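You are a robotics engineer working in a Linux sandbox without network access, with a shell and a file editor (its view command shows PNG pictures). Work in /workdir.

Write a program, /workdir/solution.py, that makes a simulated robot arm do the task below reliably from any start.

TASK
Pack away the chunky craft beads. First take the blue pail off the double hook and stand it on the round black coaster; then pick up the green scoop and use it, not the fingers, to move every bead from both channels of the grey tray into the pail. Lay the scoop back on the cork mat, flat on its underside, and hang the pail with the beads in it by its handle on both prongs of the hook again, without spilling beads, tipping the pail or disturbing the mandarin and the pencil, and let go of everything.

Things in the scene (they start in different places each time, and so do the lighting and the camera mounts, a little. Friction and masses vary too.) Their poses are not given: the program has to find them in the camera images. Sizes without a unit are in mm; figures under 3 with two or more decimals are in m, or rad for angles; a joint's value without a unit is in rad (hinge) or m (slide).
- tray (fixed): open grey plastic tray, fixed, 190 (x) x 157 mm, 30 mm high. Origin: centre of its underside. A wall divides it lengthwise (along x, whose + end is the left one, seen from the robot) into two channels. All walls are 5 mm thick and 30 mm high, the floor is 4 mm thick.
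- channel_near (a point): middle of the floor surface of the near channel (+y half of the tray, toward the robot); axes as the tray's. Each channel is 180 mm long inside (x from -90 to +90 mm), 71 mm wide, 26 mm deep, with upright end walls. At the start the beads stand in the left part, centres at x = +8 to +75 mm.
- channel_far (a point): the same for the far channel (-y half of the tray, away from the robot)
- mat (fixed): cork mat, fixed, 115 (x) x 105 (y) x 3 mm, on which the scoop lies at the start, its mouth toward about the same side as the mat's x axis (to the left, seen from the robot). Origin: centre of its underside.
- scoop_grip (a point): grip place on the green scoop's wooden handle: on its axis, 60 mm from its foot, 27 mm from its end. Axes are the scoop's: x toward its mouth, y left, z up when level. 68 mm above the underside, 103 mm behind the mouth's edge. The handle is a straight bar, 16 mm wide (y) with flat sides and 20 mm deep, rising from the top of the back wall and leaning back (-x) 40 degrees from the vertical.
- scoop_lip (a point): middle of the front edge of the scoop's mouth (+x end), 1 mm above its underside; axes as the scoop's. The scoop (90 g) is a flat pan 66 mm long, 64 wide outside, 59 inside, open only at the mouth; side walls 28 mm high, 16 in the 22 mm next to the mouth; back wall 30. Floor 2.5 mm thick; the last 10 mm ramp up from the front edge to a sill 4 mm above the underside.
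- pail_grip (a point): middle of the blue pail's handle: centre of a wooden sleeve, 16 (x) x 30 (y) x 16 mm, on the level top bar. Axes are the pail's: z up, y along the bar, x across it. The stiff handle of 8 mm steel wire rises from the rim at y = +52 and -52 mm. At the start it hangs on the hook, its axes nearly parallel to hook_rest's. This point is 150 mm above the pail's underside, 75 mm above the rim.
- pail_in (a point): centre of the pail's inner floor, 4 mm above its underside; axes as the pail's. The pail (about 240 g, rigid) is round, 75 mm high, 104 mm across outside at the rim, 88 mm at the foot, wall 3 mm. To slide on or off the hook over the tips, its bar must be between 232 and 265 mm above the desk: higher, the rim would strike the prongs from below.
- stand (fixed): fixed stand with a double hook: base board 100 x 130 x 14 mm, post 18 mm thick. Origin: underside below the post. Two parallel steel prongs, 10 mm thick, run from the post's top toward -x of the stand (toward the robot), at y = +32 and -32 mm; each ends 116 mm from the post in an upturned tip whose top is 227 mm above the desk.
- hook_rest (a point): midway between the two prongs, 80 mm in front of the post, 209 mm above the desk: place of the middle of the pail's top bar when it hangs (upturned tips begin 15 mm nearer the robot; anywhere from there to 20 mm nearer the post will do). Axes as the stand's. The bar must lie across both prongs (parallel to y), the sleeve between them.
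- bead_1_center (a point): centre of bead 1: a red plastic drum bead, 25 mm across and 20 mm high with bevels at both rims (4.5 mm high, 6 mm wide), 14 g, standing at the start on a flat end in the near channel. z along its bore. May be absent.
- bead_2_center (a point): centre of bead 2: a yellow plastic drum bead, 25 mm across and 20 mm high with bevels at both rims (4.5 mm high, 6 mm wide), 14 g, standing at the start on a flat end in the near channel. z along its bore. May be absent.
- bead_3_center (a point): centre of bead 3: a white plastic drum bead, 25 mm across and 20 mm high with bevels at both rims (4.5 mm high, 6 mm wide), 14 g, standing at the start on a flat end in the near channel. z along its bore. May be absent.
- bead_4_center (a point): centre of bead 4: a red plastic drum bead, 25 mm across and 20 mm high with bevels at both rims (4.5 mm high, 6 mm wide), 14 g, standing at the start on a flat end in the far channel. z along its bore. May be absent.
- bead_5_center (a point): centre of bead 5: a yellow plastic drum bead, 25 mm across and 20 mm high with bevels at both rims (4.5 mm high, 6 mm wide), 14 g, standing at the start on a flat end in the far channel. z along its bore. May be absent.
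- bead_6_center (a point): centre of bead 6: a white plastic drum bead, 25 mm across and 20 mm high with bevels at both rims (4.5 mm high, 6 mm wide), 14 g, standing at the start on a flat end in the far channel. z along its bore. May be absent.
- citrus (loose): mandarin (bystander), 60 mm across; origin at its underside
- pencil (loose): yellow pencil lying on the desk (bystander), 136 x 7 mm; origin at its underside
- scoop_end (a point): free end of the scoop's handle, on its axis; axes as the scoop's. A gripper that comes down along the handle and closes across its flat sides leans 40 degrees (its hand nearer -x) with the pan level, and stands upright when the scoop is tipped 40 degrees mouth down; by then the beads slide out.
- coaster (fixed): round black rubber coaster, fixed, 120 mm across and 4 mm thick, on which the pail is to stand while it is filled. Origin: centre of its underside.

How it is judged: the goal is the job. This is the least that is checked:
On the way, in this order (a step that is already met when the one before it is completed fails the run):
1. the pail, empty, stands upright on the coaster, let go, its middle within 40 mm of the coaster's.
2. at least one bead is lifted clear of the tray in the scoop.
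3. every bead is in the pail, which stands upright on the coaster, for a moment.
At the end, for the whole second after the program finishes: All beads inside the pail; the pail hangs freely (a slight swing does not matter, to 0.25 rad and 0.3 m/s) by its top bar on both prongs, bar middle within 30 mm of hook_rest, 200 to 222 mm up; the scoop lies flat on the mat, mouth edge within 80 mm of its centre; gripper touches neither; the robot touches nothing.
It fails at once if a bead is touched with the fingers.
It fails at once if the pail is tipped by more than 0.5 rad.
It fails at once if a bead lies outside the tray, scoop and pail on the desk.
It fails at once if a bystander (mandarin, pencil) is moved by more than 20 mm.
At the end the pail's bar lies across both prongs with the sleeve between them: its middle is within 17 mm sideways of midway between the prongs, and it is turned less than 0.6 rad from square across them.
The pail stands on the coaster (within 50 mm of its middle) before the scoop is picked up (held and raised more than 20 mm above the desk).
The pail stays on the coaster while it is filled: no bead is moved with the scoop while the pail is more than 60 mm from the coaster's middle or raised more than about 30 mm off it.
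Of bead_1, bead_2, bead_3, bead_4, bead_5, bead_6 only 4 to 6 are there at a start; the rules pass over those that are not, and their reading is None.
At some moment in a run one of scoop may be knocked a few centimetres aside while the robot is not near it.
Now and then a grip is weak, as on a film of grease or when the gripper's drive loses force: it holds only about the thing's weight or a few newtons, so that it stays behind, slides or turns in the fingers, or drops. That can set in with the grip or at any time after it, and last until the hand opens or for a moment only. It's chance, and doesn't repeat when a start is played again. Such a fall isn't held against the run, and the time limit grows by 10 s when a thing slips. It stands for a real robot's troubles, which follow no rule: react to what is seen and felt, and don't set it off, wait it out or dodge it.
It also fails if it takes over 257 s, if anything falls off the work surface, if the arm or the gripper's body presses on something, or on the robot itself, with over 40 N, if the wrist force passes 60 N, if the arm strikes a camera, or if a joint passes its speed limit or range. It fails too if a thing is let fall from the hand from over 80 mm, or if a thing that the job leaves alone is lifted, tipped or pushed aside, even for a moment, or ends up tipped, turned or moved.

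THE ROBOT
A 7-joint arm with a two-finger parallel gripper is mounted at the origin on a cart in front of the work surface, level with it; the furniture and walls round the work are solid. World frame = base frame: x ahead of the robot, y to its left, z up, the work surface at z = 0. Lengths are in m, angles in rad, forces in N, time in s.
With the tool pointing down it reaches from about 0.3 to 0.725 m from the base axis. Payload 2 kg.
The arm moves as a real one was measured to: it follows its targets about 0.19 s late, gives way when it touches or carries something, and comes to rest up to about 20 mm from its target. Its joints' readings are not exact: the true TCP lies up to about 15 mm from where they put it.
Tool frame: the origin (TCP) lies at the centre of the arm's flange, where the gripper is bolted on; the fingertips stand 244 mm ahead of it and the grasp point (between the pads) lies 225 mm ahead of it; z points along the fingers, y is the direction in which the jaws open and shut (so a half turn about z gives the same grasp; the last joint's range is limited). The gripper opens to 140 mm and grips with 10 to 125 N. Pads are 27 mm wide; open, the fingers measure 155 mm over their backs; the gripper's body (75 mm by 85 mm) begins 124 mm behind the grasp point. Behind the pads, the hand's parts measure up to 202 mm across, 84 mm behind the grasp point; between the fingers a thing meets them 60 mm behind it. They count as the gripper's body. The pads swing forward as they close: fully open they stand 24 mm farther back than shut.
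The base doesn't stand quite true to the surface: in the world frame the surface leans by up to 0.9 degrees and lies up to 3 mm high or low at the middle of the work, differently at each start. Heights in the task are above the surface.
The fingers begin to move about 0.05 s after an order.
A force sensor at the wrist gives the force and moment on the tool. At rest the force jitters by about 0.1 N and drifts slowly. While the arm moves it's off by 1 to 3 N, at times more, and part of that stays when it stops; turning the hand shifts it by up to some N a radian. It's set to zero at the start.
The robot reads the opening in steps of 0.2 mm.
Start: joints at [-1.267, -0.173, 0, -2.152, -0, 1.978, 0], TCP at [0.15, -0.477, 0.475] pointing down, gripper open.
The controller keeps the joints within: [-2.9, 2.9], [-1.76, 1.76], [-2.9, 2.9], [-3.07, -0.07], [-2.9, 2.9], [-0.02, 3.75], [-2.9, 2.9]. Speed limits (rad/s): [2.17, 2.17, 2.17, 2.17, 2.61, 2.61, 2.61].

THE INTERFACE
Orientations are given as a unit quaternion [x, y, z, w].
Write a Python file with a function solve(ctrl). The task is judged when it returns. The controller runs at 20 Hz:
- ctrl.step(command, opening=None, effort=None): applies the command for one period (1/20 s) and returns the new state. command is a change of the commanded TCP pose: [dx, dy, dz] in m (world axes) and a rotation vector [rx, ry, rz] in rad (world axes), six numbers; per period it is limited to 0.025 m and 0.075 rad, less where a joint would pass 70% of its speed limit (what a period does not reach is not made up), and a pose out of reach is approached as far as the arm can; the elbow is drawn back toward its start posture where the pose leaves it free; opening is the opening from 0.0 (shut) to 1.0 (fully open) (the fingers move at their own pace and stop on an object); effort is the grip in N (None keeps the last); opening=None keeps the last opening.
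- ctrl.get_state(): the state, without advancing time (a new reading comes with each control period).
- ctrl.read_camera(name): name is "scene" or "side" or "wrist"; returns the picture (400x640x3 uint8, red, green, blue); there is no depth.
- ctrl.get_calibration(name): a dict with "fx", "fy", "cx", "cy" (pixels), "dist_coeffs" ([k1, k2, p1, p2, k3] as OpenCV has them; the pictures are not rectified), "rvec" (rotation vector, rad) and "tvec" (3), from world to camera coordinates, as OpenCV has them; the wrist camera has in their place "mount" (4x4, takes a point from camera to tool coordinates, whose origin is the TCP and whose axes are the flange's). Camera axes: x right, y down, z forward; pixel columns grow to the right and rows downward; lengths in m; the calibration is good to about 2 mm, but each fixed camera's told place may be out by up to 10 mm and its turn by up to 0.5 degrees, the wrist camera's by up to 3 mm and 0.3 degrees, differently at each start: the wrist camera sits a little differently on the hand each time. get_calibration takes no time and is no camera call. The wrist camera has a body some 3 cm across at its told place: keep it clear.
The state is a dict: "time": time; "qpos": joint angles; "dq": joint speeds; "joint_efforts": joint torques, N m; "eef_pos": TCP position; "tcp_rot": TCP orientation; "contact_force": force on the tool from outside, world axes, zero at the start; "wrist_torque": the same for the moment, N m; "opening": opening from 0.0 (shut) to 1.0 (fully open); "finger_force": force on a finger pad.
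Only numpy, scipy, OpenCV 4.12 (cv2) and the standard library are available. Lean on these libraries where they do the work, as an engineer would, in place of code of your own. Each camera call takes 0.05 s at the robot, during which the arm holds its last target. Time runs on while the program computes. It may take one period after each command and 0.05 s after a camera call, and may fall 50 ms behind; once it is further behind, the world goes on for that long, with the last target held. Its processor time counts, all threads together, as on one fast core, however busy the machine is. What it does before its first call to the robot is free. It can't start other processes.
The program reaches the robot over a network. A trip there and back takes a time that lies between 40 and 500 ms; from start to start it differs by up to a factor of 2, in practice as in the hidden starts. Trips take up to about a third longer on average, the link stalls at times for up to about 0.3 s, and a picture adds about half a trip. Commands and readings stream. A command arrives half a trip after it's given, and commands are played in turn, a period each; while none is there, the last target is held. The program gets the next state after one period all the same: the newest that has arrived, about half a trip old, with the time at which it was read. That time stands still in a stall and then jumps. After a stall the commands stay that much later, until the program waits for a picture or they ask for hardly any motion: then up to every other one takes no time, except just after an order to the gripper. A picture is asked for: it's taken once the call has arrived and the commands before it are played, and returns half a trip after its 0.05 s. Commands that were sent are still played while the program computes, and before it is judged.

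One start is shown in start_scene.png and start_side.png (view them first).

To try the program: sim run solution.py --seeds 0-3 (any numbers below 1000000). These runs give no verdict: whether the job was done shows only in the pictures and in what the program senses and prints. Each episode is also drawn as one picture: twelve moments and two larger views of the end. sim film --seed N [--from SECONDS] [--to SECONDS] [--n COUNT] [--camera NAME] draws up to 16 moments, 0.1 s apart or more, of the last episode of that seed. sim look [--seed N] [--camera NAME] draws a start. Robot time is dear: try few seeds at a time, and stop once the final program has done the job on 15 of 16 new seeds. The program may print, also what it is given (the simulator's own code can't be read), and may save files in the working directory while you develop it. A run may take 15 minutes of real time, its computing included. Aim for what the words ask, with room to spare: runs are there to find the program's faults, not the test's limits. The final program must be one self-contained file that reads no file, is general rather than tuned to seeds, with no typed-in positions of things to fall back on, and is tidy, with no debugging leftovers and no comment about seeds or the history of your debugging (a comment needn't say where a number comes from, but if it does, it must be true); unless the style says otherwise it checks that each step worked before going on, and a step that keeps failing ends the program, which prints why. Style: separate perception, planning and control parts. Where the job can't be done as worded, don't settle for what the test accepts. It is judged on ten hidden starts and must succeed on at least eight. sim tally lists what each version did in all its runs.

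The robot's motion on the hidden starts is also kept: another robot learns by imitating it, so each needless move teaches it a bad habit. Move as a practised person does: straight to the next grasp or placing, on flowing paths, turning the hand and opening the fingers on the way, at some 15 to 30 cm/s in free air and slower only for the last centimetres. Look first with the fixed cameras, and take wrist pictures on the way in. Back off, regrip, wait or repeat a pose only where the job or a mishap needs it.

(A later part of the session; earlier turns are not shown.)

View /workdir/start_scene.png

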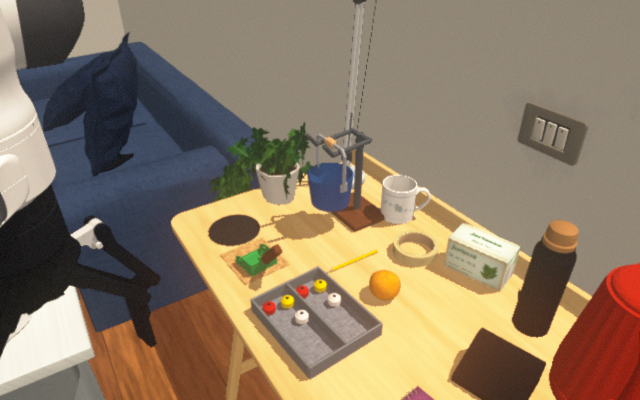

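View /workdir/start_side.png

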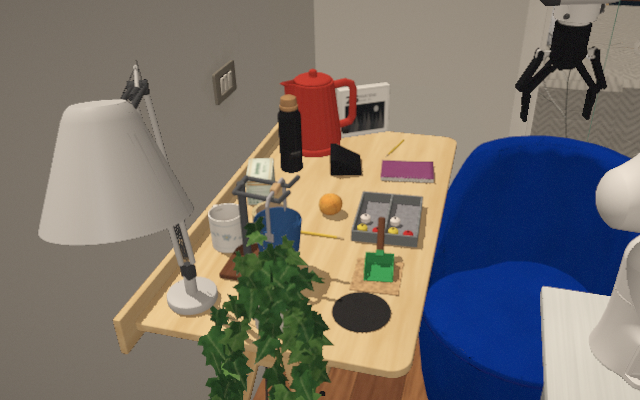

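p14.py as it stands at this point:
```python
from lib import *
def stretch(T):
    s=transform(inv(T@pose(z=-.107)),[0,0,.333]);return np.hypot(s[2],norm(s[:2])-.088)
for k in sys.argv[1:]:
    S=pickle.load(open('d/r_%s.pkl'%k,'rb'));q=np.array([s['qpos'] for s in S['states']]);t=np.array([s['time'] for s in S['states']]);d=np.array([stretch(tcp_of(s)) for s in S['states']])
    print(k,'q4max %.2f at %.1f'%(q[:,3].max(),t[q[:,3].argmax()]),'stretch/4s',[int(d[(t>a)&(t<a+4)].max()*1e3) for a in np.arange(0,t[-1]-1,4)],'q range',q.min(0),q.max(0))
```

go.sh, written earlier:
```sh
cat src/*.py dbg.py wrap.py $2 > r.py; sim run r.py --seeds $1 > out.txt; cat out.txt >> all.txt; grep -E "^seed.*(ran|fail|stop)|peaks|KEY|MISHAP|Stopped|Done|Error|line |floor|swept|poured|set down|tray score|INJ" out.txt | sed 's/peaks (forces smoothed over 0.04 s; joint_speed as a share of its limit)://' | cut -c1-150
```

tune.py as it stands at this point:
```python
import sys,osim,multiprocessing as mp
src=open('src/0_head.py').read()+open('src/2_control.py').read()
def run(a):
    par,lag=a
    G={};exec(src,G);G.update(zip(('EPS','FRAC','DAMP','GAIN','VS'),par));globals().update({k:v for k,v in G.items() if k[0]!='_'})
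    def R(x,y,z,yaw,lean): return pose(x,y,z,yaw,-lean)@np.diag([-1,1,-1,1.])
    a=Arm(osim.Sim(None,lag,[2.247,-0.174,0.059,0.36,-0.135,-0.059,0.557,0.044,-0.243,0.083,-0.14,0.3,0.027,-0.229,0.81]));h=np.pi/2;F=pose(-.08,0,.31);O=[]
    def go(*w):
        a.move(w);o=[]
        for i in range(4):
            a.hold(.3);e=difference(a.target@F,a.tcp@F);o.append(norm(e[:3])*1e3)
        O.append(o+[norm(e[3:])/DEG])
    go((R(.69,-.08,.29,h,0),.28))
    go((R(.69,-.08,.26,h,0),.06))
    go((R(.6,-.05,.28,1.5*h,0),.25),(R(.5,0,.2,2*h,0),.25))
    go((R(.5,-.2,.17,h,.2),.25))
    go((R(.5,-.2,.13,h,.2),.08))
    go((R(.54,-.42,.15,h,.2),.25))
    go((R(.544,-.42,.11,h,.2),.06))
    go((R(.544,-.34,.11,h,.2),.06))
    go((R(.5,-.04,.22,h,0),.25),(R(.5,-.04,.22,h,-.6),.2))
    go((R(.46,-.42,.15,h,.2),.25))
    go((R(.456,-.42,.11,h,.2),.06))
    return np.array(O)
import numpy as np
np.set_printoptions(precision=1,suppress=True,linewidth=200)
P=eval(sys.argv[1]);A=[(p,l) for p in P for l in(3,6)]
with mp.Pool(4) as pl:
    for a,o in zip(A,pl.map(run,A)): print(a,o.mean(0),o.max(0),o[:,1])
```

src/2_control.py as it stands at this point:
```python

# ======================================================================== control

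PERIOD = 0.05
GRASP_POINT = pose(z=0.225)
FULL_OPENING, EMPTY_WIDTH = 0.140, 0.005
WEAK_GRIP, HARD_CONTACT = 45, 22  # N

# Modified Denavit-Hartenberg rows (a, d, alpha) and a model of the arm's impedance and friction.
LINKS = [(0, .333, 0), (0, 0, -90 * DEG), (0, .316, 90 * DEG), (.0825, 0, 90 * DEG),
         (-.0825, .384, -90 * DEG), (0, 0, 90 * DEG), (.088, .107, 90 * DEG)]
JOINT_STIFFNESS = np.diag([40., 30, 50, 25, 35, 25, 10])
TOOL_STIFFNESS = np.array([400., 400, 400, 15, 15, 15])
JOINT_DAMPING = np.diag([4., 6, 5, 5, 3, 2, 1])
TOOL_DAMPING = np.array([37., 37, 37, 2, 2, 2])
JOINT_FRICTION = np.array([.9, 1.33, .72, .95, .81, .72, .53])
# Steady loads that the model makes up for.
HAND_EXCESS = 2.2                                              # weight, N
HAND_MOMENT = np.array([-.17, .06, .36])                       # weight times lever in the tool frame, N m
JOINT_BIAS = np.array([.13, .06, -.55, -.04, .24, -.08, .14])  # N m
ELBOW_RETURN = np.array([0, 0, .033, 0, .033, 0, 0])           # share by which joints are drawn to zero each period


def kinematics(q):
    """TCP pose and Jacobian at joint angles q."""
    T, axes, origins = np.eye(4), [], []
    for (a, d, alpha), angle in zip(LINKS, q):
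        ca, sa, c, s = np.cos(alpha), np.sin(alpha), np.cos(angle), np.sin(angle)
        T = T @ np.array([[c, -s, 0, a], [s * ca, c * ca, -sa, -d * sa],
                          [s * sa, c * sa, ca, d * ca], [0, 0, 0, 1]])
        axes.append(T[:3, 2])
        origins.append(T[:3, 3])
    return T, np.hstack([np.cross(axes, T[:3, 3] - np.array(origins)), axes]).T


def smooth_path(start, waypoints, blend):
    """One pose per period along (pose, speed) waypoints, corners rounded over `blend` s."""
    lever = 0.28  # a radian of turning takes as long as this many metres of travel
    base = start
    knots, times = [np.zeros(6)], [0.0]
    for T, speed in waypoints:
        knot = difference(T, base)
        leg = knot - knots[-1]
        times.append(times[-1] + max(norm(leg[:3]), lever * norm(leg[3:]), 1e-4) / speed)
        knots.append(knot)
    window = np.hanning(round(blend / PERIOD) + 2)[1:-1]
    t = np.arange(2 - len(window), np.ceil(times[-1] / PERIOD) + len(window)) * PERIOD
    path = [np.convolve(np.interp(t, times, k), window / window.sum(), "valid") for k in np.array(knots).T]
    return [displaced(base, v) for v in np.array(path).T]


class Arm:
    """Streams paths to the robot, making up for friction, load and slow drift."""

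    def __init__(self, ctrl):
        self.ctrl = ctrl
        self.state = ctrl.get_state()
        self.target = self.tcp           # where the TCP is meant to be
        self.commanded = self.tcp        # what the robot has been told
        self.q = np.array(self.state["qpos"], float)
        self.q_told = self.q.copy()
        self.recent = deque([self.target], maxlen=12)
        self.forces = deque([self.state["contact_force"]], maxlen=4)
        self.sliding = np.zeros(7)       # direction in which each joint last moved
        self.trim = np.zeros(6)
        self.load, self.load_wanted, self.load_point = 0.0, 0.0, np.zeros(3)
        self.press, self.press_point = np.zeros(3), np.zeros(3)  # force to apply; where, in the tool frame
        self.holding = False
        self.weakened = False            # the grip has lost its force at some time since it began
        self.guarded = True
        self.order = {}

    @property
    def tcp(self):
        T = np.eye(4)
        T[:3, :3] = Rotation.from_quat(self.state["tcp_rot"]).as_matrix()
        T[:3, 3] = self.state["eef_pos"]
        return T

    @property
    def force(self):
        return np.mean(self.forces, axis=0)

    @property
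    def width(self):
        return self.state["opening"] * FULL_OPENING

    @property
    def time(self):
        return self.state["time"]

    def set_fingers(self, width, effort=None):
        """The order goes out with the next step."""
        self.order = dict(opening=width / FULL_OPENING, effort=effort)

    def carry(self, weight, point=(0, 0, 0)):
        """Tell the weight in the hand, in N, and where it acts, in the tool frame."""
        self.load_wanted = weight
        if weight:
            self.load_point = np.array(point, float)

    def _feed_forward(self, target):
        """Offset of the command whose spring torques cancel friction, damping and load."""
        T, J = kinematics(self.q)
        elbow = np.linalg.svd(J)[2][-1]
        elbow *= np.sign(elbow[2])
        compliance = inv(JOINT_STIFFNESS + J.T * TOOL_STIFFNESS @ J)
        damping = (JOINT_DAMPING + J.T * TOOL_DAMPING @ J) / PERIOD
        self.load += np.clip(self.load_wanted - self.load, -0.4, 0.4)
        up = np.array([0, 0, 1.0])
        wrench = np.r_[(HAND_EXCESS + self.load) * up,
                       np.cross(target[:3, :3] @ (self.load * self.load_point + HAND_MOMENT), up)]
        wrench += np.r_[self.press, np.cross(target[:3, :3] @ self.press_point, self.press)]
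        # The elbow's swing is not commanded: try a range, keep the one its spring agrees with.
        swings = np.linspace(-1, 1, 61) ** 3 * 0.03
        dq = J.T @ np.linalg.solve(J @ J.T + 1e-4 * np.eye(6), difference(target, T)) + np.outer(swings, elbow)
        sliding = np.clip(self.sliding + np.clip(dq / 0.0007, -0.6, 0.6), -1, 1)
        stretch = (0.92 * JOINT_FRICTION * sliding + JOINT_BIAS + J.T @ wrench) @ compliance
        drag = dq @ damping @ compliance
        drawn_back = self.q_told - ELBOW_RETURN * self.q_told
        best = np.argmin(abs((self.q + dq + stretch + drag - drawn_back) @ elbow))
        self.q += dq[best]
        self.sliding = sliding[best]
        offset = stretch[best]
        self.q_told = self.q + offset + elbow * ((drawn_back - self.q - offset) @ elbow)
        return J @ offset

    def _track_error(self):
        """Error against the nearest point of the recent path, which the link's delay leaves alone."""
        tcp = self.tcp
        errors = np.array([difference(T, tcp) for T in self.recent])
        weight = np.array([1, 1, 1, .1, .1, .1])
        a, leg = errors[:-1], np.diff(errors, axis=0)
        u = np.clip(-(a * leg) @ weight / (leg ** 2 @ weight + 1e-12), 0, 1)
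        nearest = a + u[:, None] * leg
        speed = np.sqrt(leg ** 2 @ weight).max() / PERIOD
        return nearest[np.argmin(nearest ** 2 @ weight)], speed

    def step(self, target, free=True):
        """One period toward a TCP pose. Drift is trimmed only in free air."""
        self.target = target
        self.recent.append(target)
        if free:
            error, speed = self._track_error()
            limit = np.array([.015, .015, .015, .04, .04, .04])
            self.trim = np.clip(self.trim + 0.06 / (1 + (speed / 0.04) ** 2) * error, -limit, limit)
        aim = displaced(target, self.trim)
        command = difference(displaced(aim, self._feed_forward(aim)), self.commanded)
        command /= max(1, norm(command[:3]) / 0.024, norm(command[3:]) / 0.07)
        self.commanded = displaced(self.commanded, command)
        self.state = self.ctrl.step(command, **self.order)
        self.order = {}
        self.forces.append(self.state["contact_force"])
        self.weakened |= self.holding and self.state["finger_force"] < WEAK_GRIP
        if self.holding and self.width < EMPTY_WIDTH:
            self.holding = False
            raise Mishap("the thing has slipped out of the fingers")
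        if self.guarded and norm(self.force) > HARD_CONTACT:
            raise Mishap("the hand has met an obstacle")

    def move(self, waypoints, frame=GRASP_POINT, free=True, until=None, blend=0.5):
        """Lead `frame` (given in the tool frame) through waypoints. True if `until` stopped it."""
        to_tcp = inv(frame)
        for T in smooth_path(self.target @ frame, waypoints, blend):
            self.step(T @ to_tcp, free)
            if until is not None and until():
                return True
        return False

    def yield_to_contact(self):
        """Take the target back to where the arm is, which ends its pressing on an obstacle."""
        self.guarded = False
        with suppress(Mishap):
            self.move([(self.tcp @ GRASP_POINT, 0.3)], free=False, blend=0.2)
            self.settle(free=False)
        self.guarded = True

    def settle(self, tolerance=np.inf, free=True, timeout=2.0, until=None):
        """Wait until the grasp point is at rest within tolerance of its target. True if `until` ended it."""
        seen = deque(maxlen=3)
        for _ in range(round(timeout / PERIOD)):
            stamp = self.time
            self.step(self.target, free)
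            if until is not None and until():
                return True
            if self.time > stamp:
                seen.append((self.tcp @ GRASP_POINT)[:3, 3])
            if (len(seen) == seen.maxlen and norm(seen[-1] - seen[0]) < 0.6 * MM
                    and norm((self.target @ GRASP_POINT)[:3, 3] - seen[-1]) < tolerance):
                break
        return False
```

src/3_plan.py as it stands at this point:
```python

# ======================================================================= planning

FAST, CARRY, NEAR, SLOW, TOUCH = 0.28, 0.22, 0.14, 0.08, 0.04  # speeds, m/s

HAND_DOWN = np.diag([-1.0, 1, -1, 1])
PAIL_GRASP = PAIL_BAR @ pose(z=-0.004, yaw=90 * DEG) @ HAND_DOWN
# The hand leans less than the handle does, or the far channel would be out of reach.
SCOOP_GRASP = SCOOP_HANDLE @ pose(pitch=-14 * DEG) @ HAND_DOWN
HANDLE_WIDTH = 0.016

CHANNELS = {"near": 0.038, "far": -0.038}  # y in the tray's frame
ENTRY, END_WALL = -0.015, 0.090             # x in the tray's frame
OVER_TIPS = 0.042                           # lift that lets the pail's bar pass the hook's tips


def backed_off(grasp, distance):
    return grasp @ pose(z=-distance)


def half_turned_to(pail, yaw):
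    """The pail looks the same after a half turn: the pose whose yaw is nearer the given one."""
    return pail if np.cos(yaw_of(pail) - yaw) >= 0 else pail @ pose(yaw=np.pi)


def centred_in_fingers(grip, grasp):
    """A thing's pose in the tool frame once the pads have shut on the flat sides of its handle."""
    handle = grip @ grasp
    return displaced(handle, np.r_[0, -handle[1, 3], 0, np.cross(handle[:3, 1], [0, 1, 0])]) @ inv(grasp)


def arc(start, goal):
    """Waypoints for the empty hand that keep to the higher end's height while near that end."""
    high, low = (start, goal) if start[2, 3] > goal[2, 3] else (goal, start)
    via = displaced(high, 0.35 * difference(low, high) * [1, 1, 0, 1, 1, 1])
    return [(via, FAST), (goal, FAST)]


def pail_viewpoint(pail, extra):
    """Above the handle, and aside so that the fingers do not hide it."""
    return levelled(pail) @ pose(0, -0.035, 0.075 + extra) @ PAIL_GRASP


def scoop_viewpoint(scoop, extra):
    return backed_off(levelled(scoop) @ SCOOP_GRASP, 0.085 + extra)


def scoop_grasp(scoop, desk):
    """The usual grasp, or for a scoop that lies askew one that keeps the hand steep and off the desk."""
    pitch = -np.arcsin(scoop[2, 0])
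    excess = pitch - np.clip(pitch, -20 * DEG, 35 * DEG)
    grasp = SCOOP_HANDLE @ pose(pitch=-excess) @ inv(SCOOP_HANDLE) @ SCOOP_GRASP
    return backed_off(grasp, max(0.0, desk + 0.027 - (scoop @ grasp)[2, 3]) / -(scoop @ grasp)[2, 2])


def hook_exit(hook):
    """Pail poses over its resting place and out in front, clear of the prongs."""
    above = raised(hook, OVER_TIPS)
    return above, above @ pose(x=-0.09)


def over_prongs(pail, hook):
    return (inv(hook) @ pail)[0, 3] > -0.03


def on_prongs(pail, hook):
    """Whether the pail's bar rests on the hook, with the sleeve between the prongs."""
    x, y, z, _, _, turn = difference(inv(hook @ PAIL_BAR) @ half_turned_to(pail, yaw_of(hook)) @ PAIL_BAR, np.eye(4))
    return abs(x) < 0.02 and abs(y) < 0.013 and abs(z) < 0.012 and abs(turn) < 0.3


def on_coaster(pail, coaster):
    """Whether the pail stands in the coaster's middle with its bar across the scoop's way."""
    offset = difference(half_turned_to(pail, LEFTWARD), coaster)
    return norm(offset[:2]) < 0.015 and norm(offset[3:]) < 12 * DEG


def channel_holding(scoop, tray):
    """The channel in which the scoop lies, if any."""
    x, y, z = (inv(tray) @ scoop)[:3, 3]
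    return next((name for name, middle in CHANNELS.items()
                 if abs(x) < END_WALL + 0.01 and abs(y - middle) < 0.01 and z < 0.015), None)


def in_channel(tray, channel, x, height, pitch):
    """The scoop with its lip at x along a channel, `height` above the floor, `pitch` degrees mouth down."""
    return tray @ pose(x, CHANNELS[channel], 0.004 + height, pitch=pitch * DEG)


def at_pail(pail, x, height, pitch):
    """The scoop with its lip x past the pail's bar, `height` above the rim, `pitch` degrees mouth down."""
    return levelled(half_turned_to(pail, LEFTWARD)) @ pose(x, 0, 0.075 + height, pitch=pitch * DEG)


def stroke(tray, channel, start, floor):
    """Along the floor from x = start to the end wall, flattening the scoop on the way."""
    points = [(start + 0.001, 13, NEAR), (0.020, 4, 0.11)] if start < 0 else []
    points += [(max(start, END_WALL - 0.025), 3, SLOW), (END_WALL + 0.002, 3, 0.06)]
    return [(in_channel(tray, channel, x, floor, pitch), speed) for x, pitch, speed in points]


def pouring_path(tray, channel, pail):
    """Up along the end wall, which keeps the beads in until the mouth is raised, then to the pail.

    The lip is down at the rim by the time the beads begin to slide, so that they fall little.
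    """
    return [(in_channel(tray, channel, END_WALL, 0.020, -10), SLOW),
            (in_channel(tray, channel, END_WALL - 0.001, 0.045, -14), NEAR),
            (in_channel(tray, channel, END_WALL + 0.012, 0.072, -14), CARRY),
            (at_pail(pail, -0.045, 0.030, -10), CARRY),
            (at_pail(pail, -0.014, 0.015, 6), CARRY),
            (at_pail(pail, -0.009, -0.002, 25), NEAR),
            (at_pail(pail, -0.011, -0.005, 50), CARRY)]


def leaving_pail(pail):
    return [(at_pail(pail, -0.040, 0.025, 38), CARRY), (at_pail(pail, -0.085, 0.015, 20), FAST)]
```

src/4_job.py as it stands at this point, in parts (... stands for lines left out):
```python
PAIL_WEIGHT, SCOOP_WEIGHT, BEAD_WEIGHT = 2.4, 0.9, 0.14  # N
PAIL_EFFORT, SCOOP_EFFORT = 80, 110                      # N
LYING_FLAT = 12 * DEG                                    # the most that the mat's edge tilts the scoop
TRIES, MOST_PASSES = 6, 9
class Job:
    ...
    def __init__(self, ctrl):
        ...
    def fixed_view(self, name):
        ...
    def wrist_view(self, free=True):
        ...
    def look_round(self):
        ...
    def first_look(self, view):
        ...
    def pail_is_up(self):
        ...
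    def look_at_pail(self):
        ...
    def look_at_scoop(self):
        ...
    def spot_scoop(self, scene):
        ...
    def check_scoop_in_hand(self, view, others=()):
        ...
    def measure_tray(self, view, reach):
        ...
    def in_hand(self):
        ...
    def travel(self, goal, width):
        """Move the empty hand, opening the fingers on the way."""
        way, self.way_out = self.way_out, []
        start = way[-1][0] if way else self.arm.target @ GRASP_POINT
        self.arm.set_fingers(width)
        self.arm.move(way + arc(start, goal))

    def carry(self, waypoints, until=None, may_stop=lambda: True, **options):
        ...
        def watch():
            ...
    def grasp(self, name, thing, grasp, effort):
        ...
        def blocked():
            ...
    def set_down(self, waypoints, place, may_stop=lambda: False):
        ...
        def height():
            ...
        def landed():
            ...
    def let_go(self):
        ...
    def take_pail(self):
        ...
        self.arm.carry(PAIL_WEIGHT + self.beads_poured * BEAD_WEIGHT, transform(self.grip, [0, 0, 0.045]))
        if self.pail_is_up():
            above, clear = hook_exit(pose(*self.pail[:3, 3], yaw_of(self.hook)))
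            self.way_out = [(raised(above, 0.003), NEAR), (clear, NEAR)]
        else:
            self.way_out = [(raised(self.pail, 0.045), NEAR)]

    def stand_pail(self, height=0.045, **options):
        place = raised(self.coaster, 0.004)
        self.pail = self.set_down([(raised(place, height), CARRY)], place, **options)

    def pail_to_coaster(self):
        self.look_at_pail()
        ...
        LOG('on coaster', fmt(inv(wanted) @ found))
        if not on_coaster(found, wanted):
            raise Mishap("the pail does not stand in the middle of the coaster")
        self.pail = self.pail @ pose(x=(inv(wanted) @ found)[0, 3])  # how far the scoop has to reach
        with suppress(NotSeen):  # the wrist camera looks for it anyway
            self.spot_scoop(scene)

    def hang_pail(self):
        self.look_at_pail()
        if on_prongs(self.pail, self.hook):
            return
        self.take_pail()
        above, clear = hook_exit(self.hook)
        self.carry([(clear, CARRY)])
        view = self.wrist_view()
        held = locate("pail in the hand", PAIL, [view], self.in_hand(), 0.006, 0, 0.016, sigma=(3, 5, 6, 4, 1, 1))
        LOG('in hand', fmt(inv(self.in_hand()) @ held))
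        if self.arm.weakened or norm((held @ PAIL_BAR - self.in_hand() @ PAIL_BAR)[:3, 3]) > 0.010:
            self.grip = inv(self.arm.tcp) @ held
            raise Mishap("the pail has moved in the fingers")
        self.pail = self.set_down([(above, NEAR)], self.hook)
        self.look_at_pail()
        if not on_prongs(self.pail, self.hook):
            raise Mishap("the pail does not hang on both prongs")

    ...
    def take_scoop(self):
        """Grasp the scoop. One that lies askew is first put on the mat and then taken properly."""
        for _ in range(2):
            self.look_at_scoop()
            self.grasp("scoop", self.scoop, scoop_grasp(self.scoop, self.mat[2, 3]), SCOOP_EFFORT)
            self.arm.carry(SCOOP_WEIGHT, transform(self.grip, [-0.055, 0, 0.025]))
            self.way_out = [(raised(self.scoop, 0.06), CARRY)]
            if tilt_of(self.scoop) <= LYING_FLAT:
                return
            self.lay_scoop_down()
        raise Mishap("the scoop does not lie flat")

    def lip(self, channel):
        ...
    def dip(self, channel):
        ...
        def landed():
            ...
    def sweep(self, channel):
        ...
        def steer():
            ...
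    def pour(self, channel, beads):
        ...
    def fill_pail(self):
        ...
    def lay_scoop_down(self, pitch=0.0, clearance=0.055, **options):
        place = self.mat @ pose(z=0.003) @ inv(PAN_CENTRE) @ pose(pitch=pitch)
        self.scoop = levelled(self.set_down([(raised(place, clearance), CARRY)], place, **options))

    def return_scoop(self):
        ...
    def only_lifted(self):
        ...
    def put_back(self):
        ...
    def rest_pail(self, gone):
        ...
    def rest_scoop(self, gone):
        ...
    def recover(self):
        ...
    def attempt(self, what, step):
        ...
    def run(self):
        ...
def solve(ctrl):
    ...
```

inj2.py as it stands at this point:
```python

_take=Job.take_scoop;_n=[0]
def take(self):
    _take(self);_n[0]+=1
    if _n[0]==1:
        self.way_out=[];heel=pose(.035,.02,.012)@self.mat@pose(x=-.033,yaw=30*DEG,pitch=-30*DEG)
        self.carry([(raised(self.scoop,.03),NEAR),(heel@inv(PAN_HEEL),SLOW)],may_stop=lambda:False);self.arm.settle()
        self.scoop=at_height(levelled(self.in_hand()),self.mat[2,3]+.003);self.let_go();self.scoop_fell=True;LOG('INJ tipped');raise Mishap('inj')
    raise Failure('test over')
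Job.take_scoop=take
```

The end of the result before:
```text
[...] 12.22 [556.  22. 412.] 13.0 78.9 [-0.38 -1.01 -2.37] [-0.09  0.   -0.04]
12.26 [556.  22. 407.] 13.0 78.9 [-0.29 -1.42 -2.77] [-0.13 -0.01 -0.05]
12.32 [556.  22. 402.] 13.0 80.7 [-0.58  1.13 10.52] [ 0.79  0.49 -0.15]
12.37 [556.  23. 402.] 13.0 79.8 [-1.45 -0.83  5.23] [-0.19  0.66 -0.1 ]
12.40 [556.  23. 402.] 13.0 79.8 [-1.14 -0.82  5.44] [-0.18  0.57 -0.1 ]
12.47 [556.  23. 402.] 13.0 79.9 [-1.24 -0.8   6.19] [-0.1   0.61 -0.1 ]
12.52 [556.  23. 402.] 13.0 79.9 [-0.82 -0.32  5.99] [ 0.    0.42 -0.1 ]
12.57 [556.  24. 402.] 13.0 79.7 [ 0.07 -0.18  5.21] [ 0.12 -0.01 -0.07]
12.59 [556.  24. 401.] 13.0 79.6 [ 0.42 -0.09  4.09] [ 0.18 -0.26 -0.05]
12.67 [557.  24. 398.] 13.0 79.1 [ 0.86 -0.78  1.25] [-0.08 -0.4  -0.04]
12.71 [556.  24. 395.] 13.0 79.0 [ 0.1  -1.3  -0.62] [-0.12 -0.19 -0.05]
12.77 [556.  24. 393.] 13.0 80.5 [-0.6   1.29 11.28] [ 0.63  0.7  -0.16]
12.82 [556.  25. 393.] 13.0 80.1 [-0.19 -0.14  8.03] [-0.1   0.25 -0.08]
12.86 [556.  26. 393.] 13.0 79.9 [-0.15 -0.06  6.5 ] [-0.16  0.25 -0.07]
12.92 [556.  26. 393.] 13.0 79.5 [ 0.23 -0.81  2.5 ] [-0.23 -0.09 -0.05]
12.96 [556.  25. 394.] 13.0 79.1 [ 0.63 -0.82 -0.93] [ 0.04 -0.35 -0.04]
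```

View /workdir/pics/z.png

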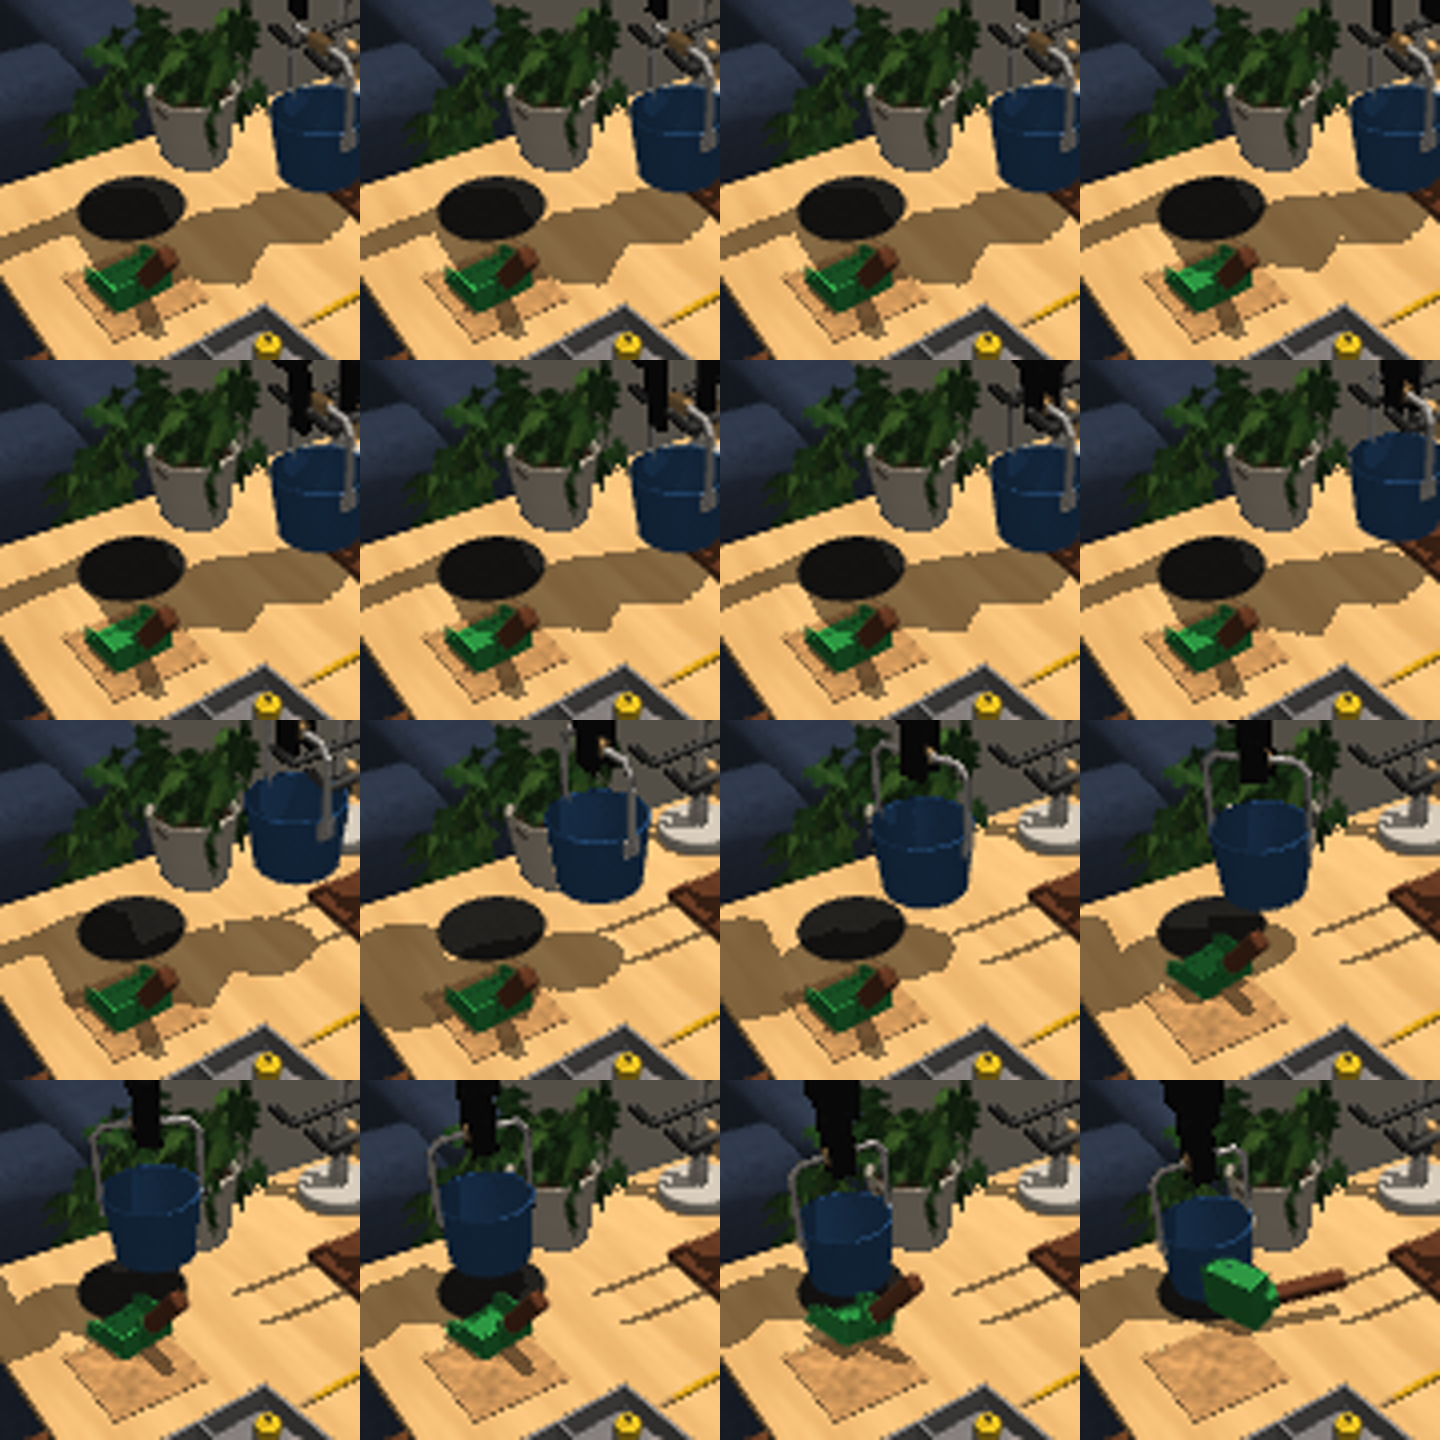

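```bash
cd /workdir && python3 - <<'E'
p='src/2_control.py';s=open(p).read()
s=s.replace('''def smooth_path(''','''def within_reach(tcp, reach):
    """The TCP pose, drawn toward the shoulder until the wrist is no farther from it than `reach`."""
    shoulder, (offset, flange, _) = [0, 0, LINKS[0][1]], LINKS[-1]
    to_shoulder = transform(inv(tcp), shoulder) + [0, 0, flange]
    to_shoulder[:2] *= 1 - offset / norm(to_shoulder[:2])
    return displaced(tcp, np.r_[tcp[:3, :3] @ to_shoulder * max(0.0, 1 - reach / norm(to_shoulder)), 0, 0, 0])


def smooth_path(''')
s=s.replace('''JOINT_STIFFNESS = np.diag(''','''JOINT_STIFFNESS = np.diag(''')
s=s.replace('''WEAK_GRIP, HARD_CONTACT = 45, 22  # N
''','''WEAK_GRIP, HARD_CONTACT = 45, 22      # N
EASY_REACH, FULL_REACH = 0.698, 0.716  # shoulder to wrist; at 0.719 the elbow would pass straight and lock
''').replace("22      # N","22       # N")
s=s.replace('''        command = difference(displaced(aim, self._feed_forward(aim)), self.commanded)
''','''        command = difference(within_reach(displaced(aim, self._feed_forward(aim)), FULL_REACH), self.commanded)
''')
open(p,'w').write(s)

p='src/3_plan.py';s=open(p).read()
s=s.replace('''def half_turned_to(''','''def reachable(grasp):
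    """The nearest pose of the grasp point that the arm takes with ease."""
    return within_reach(grasp @ inv(GRASP_POINT), EASY_REACH) @ GRASP_POINT


def half_turned_to(''')
old=s[s.index("def scoop_grasp"):s.index("def hook_exit")]
s=s.replace(old,'''def scoop_grasp(scoop, desk):
    """The usual grasp, or for a scoop that lies askew one that keeps the hand steep, off the desk and in reach."""
    pitch = -np.arcsin(scoop[2, 0])
    excess = pitch - np.clip(pitch, -20 * DEG, 35 * DEG)
    for steeper in np.arange(0, 31, 5) * DEG:
        grasp = SCOOP_HANDLE @ pose(pitch=steeper - excess) @ inv(SCOOP_HANDLE) @ SCOOP_GRASP
        grasp = backed_off(grasp, max(0.0, desk + 0.027 - (scoop @ grasp)[2, 3]) / -(scoop @ grasp)[2, 2])
        approach = backed_off(scoop @ grasp, 0.055)
        if np.allclose(reachable(approach), approach):
            break
    return grasp


def scoop_on_mat(mat, pitch):
    """The scoop in the mat's middle: flat, or resting on its lip or its heel."""
    pivot = PAN_HEEL if pitch < 0 else np.eye(4)
    return mat @ pose(z=0.003) @ inv(PAN_CENTRE) @ pivot @ pose(pitch=pitch) @ inv(pivot)


def room_for_pail(coaster, scoop):
    """Shifts from the coaster's middle at which the pail is to come down and to stand.

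    Both are zero unless the scoop has been knocked toward the coaster. The pail then comes down
    beside it and, if the coaster leaves too little room, slides it out of the way.
    """
    away = (coaster - scoop @ PAN_CENTRE)[:3, 3] * [1, 1, 0]
    away /= norm(away)
    for shift in np.arange(0, 0.07, 0.002):
        x, y, _ = transform(inv(scoop), coaster[:3, 3] + shift * away)
        if np.hypot(max(x, 0), max(abs(y) - 0.032, 0)) > 0.060:
            break
    return pose(*shift * away), pose(*min(shift, 0.014) * away)


''')
s=s.replace('''    """Whether the pail stands in the coaster's middle with its bar across the scoop's way."""''','''    """Whether the pail stands well on the coaster with its bar across the scoop's way."""''').replace("norm(offset[:2]) < 0.015 and","norm(offset[:2]) < 0.025 and")
open(p,'w').write(s)

p='src/4_job.py';s=open(p).read()
s=s.replace("self.arm.move(way + arc(start, goal))","self.arm.move(way + arc(start, reachable(goal)))")
old=s[s.index("    def stand_pail"):s.index("    def hang_pail")]
s=s.replace(old,'''    def stand_pail(self, height):
        """Set the pail on the coaster from a height over it. Returns its shift from the coaster's middle."""
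        descent, shift = room_for_pail(self.seen["coaster"], self.seen["scoop"])
        middle = raised(self.coaster, 0.004)
        way = [(raised(descent @ middle, height), CARRY)]
        if not np.allclose(descent, shift):
            way += [(raised(descent @ middle, 0.009), SLOW), (raised(shift @ middle, 0.009), TOUCH)]
        self.pail = self.set_down(way, shift @ middle)
        return shift

    def pail_to_coaster(self):
        self.look_at_pail()
        if on_coaster(self.pail, self.coaster):
            return
        self.take_pail()
        self.carry([(raised(self.coaster, 0.049), CARRY)],
                   may_stop=lambda: over_prongs(self.arm.target @ self.grip, self.hook))
        if not self.arm.weakened:
            with suppress(NotSeen):  # the scoop is then taken to be where it was
                self.spot_scoop(self.fixed_view("scene"))
        shift = self.stand_pail(0.045)
        middle = pose(*self.seen["coaster"][:3, 3], LEFTWARD) @ pose(z=0.004)
        found = locate("pail on the coaster", PAIL, [self.fixed_view("scene")], shift @ middle, 0.03, 10 * DEG,
                       sigma=(20, 20, 1, 1, 1, 5))
        LOG('on coaster', fmt(inv(middle) @ found), fmt(shift))
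        if not on_coaster(found, middle):
            raise Mishap("the pail does not stand well on the coaster")
        self.pail = self.pail @ pose(x=(inv(shift @ middle) @ found)[0, 3])  # how far the scoop has to reach

''')
s=s.replace('''            self.way_out = [(raised(self.scoop, 0.06), CARRY)]
            if tilt_of(self.scoop) <= LYING_FLAT:
                return
            self.lay_scoop_down()
''','''            self.way_out = [(raised(self.scoop @ pose(x=-0.012), 0.06), CARRY)]
            if tilt_of(self.scoop) <= LYING_FLAT:
                return
            # Laid down heel first, it spares the hand from leaning far toward the pail.
            lean = -np.arcsin(self.grip[2, 0])
            self.lay_scoop_down(-np.clip(lean - 20 * DEG, 0, 20 * DEG))
''')
s=s.replace('''        place = self.mat @ pose(z=0.003) @ inv(PAN_CENTRE) @ pose(pitch=pitch)
        self.scoop = levelled(self.set_down([(raised(place, clearance), CARRY)], place, **options))
''','''        place = scoop_on_mat(self.mat, pitch)
        self.set_down([(raised(place, clearance), CARRY)], place, **options)
        self.scoop = scoop_on_mat(self.mat, 0)
''')
open(p,'w').write(s)
E
grep -n "self.scoop\b" src/4_job.py | head -40
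cat > inj2.py <<'E'

_take=Job.take_scoop;_n=[0]
def take(self):
    _take(self);_n[0]+=1
    if _n[0]==1:
        self.way_out=[];heel=pose(.0,.0,.004)@self.mat@pose(x=-.023,yaw=25*DEG,pitch=-12*DEG)
        self.carry([(raised(self.scoop,.03),NEAR),(heel@inv(PAN_HEEL),SLOW)],may_stop=lambda:False);self.arm.settle()
        self.let_go();H=levelled(heel)@inv(PAN_HEEL);arm=self.arm
        # push the handle's end back and down with shut fingers to tip the scoop
        top=H@pose(-.117,0,.125)@HAND_DOWN
        arm.move(self.way_out+[(raised(top,.03),NEAR)]);self.way_out=[];arm.set_fingers(0,20)
        for _ in range(20): arm.step(arm.target)
        arm.move([(H@pose(-.117,0,.105)@HAND_DOWN,SLOW),(H@pose(-.13,0,.06)@HAND_DOWN,SLOW),(H@pose(-.13,0,.14)@HAND_DOWN,NEAR)],free=False)
        self.scoop=at_height(H,self.mat[2,3]+.003);self.scoop_fell=True;LOG('INJ tipped');raise Mishap('inj')
    raise Failure('test over')
Job.take_scoop=take
E
sh go.sh 327 "" "|closed| scoop \[|spotted|on coaster|set down|poured"; sh go.sh 324-325 inj2.py "|closed| scoop \[|set down"; python3 p14.py 198493 188328 189323
```

```text
20:        self.pail = self.hook = self.coaster = self.scoop = self.mat = self.tray = None
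53:        self.scoop, self.mat, self.tray = (self.seen_to_arm @ self.seen[name] for name in ("scoop", "mat", "tray"))
78:        fell = self.scoop_fell or tilt_of(self.scoop) > LYING_FLAT
80:        self.travel(scoop_viewpoint(self.scoop, self.stand_back + 0.045 * fell), 0.09)
83:            self.scoop = find_fallen_scoop(view, at_height(self.scoop, self.mat[2, 3] + 0.003))
84:        if abs(self.scoop[2, 1]) > np.sin(40 * DEG):
86:        if tilt_of(self.scoop) <= LYING_FLAT and self.scoop[2, 3] < self.mat[2, 3] + 0.02:
87:            near_mat = norm((self.scoop - self.mat)[:2, 3]) < 0.11
90:                    self.mat = locate("mat", MAT, [view], self.mat, 0.016, 4 * DEG, 0.008, [(SCOOP, self.scoop)],
92:            last = at_height(self.scoop, self.mat[2, 3] + 0.003)
93:            self.scoop = find_scoop([view], last, self.mat if near_mat else None)
95:        LOG('scoop', fmt(self.scoop), 'mat', fmt(self.mat))
99:        last = at_height(inv(self.seen_to_arm) @ self.scoop, self.seen["mat"][2, 3] + 0.003)
101:        self.scoop = self.seen_to_arm @ levelled(self.seen["scoop"])
278:            self.grasp("scoop", self.scoop, scoop_grasp(self.scoop, self.mat[2, 3]), SCOOP_EFFORT)
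280:            self.way_out = [(raised(self.scoop @ pose(x=-0.012), 0.06), CARRY)]
281:            if tilt_of(self.scoop) <= LYING_FLAT:
377:        lying_in = channel_holding(self.scoop, self.tray)
400:        self.scoop = scoop_on_mat(self.mat, 0)
435:        self.scoop, self.scoop_fell = at_height(levelled(here), self.mat[2, 3] + 0.003), gone or self.arm.weakened
440:            self.scoop = self.set_down([(at_height(place @ pose(pitch=-8 * DEG), here[2, 3]), CARRY)], place)
seed 327: ran (74.82 s, 9.89 s of it while the program computed)
   {'wrist_N': 12.39, 'joint_speed': 0.55}
    KEY 189323
      8.59 closed 0.013 79.3459
     13.15 spotted [ 89.8 -17.1   2.3  10.6  -1.3  -0. ]
     15.25 set down True [ 1.2  1.4  1.9  2.6 -2.5 -1.5]
     16.68 on coaster [16.  -7.1  0.1 -0.8  0.1  0.6] [ 6.8 12.2 -0.   0.   0.   0. ]
     20.59 scoop [508.5 -19.7  12.4 102.8  -1.    0.1] mat [ 496.  -104.1   10.1   90.7   -0.    -0.1]
     22.45 closed 0.0135 107.0703
     22.59 MISHAP the grip on the scoop has gone weak
     25.47 scoop [509.7 -20.3  11.4 102.7  -0.9   0.5] mat [ 494.8 -104.6    9.4   90.7   -0.    -0.1]
     27.32 closed 0.0137 107.1636
     41.37 poured 0.0 [-13.3   3.8  71.4   1.   50.4   0.9]
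     55.37 poured 0.2486 [-10.7   0.1  70.4   0.8  50.1   1.2]
     57.94 set down True [ 0.1  0.9 -0.5  1.4  2.6 -2.2]
     64.27 closed 0.0132 78.8345
     69.80 set down True [-2.2 -3.2  0.3 -9.2  1.3  1.4]
     73.01 spotted [36.  -0.9  3.  -1.3 -0.1  0.2]
    Done.
seed 324: ran (45.36 s, 6.49 s of it while the program computed)
   {'wrist_N': 9.17, 'joint_speed': 0.5}
    KEY 198493
      9.02 closed 0.013 79.2121
     14.37 set down True [ 0.1  2.1 -0.9  6.2  0.5 -1.3]
     18.49 scoop [515.2 -91.    8.9 113.9   0.2  -0.3] mat [ 530.3 -122.6    6.4  104.3    0.    -0.1]
     20.38 closed 0.0135 107.0328
     28.14 INJ tipped
     28.14 MISHAP inj
     32.81 scoop [500.  -51.2  48.9 131.4 -44.7  -2.2] mat [ 530.3 -122.6    6.4  104.3    0.    -0.1]
     35.66 closed 0.01 108.8662
     38.25 set down True [-1.   0.2  2.6  2.  -0.6  1.7]
     42.01 scoop [516.1 -87.6   9.9 104.2   0.6  -0.1] mat [ 530.9 -122.8    7.3  104.2    0.1   -0.1]
     43.82 closed 0.0132 107.1244
    Stopped: test over.
seed 325: ran (46.72 s, 6.48 s of it while the program computed)
   {'wrist_N': 10.68, 'joint_speed': 0.54}
    KEY 188328
     10.27 closed 0.0132 79.365
     15.77 set down True [ 0.5  2.2 -3.5  6.4 -1.9 -1. ]
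     20.12 scoop [489.6 -84.5   5.2  93.6   0.2  -0.2] mat [ 495.4 -111.1    2.6   86.9    0.1   -0.1]
     22.02 closed 0.0135 107.0594
     29.68 INJ tipped
     29.68 MISHAP inj
     34.25 scoop [471.3 -67.7  49.4 110.3 -52.   -0.5] mat [ 495.4 -111.1    2.6   86.9    0.1   -0.1]
     37.00 closed 0.0093 109.1108
     39.75 set down True [-0.9  0.6 -0.5  1.   1.6  1.5]
     43.32 scoop [493.5 -76.1   4.6  86.5   0.1  -0.4] mat [ 495.5 -110.8    2.1   86.7    0.1   -0.1]
     45.22 closed 0.0135 107.2187
    Stopped: test over.
198493 q4max -1.05 at 7.1 stretch/4s [505, 689, 679, 541, 602, 658, 660, 632, 677, 654, 577] q range [-1.3 -0.2 -0.1 -2.3 -0.4  1.5 -0. ] [-0.   0.8  0.4 -1.   0.2  2.5  1.6]
188328 q4max -1.02 at 7.9 stretch/4s [481, 691, 691, 607, 522, 548, 583, 564, 616, 608, 498, 481] q range [-1.3 -0.2 -0.2 -2.4 -0.5  1.6 -0. ] [-0.   0.7  0.4 -1.   0.3  2.4  1.8]
189323 q4max -0.94 at 71.3 stretch/4s [558, 698, 682, 521, 533, 532, 532, 620, 578, 618, 665, 667, 661, 609, 539, 568, 615, 699] q range [-1.3 -0.2 -0.2 -2.2 -0.7  1.6 -0. ] [ 0.2  0.7  0.4 -0.9  0.3  2.2  2.2]
```

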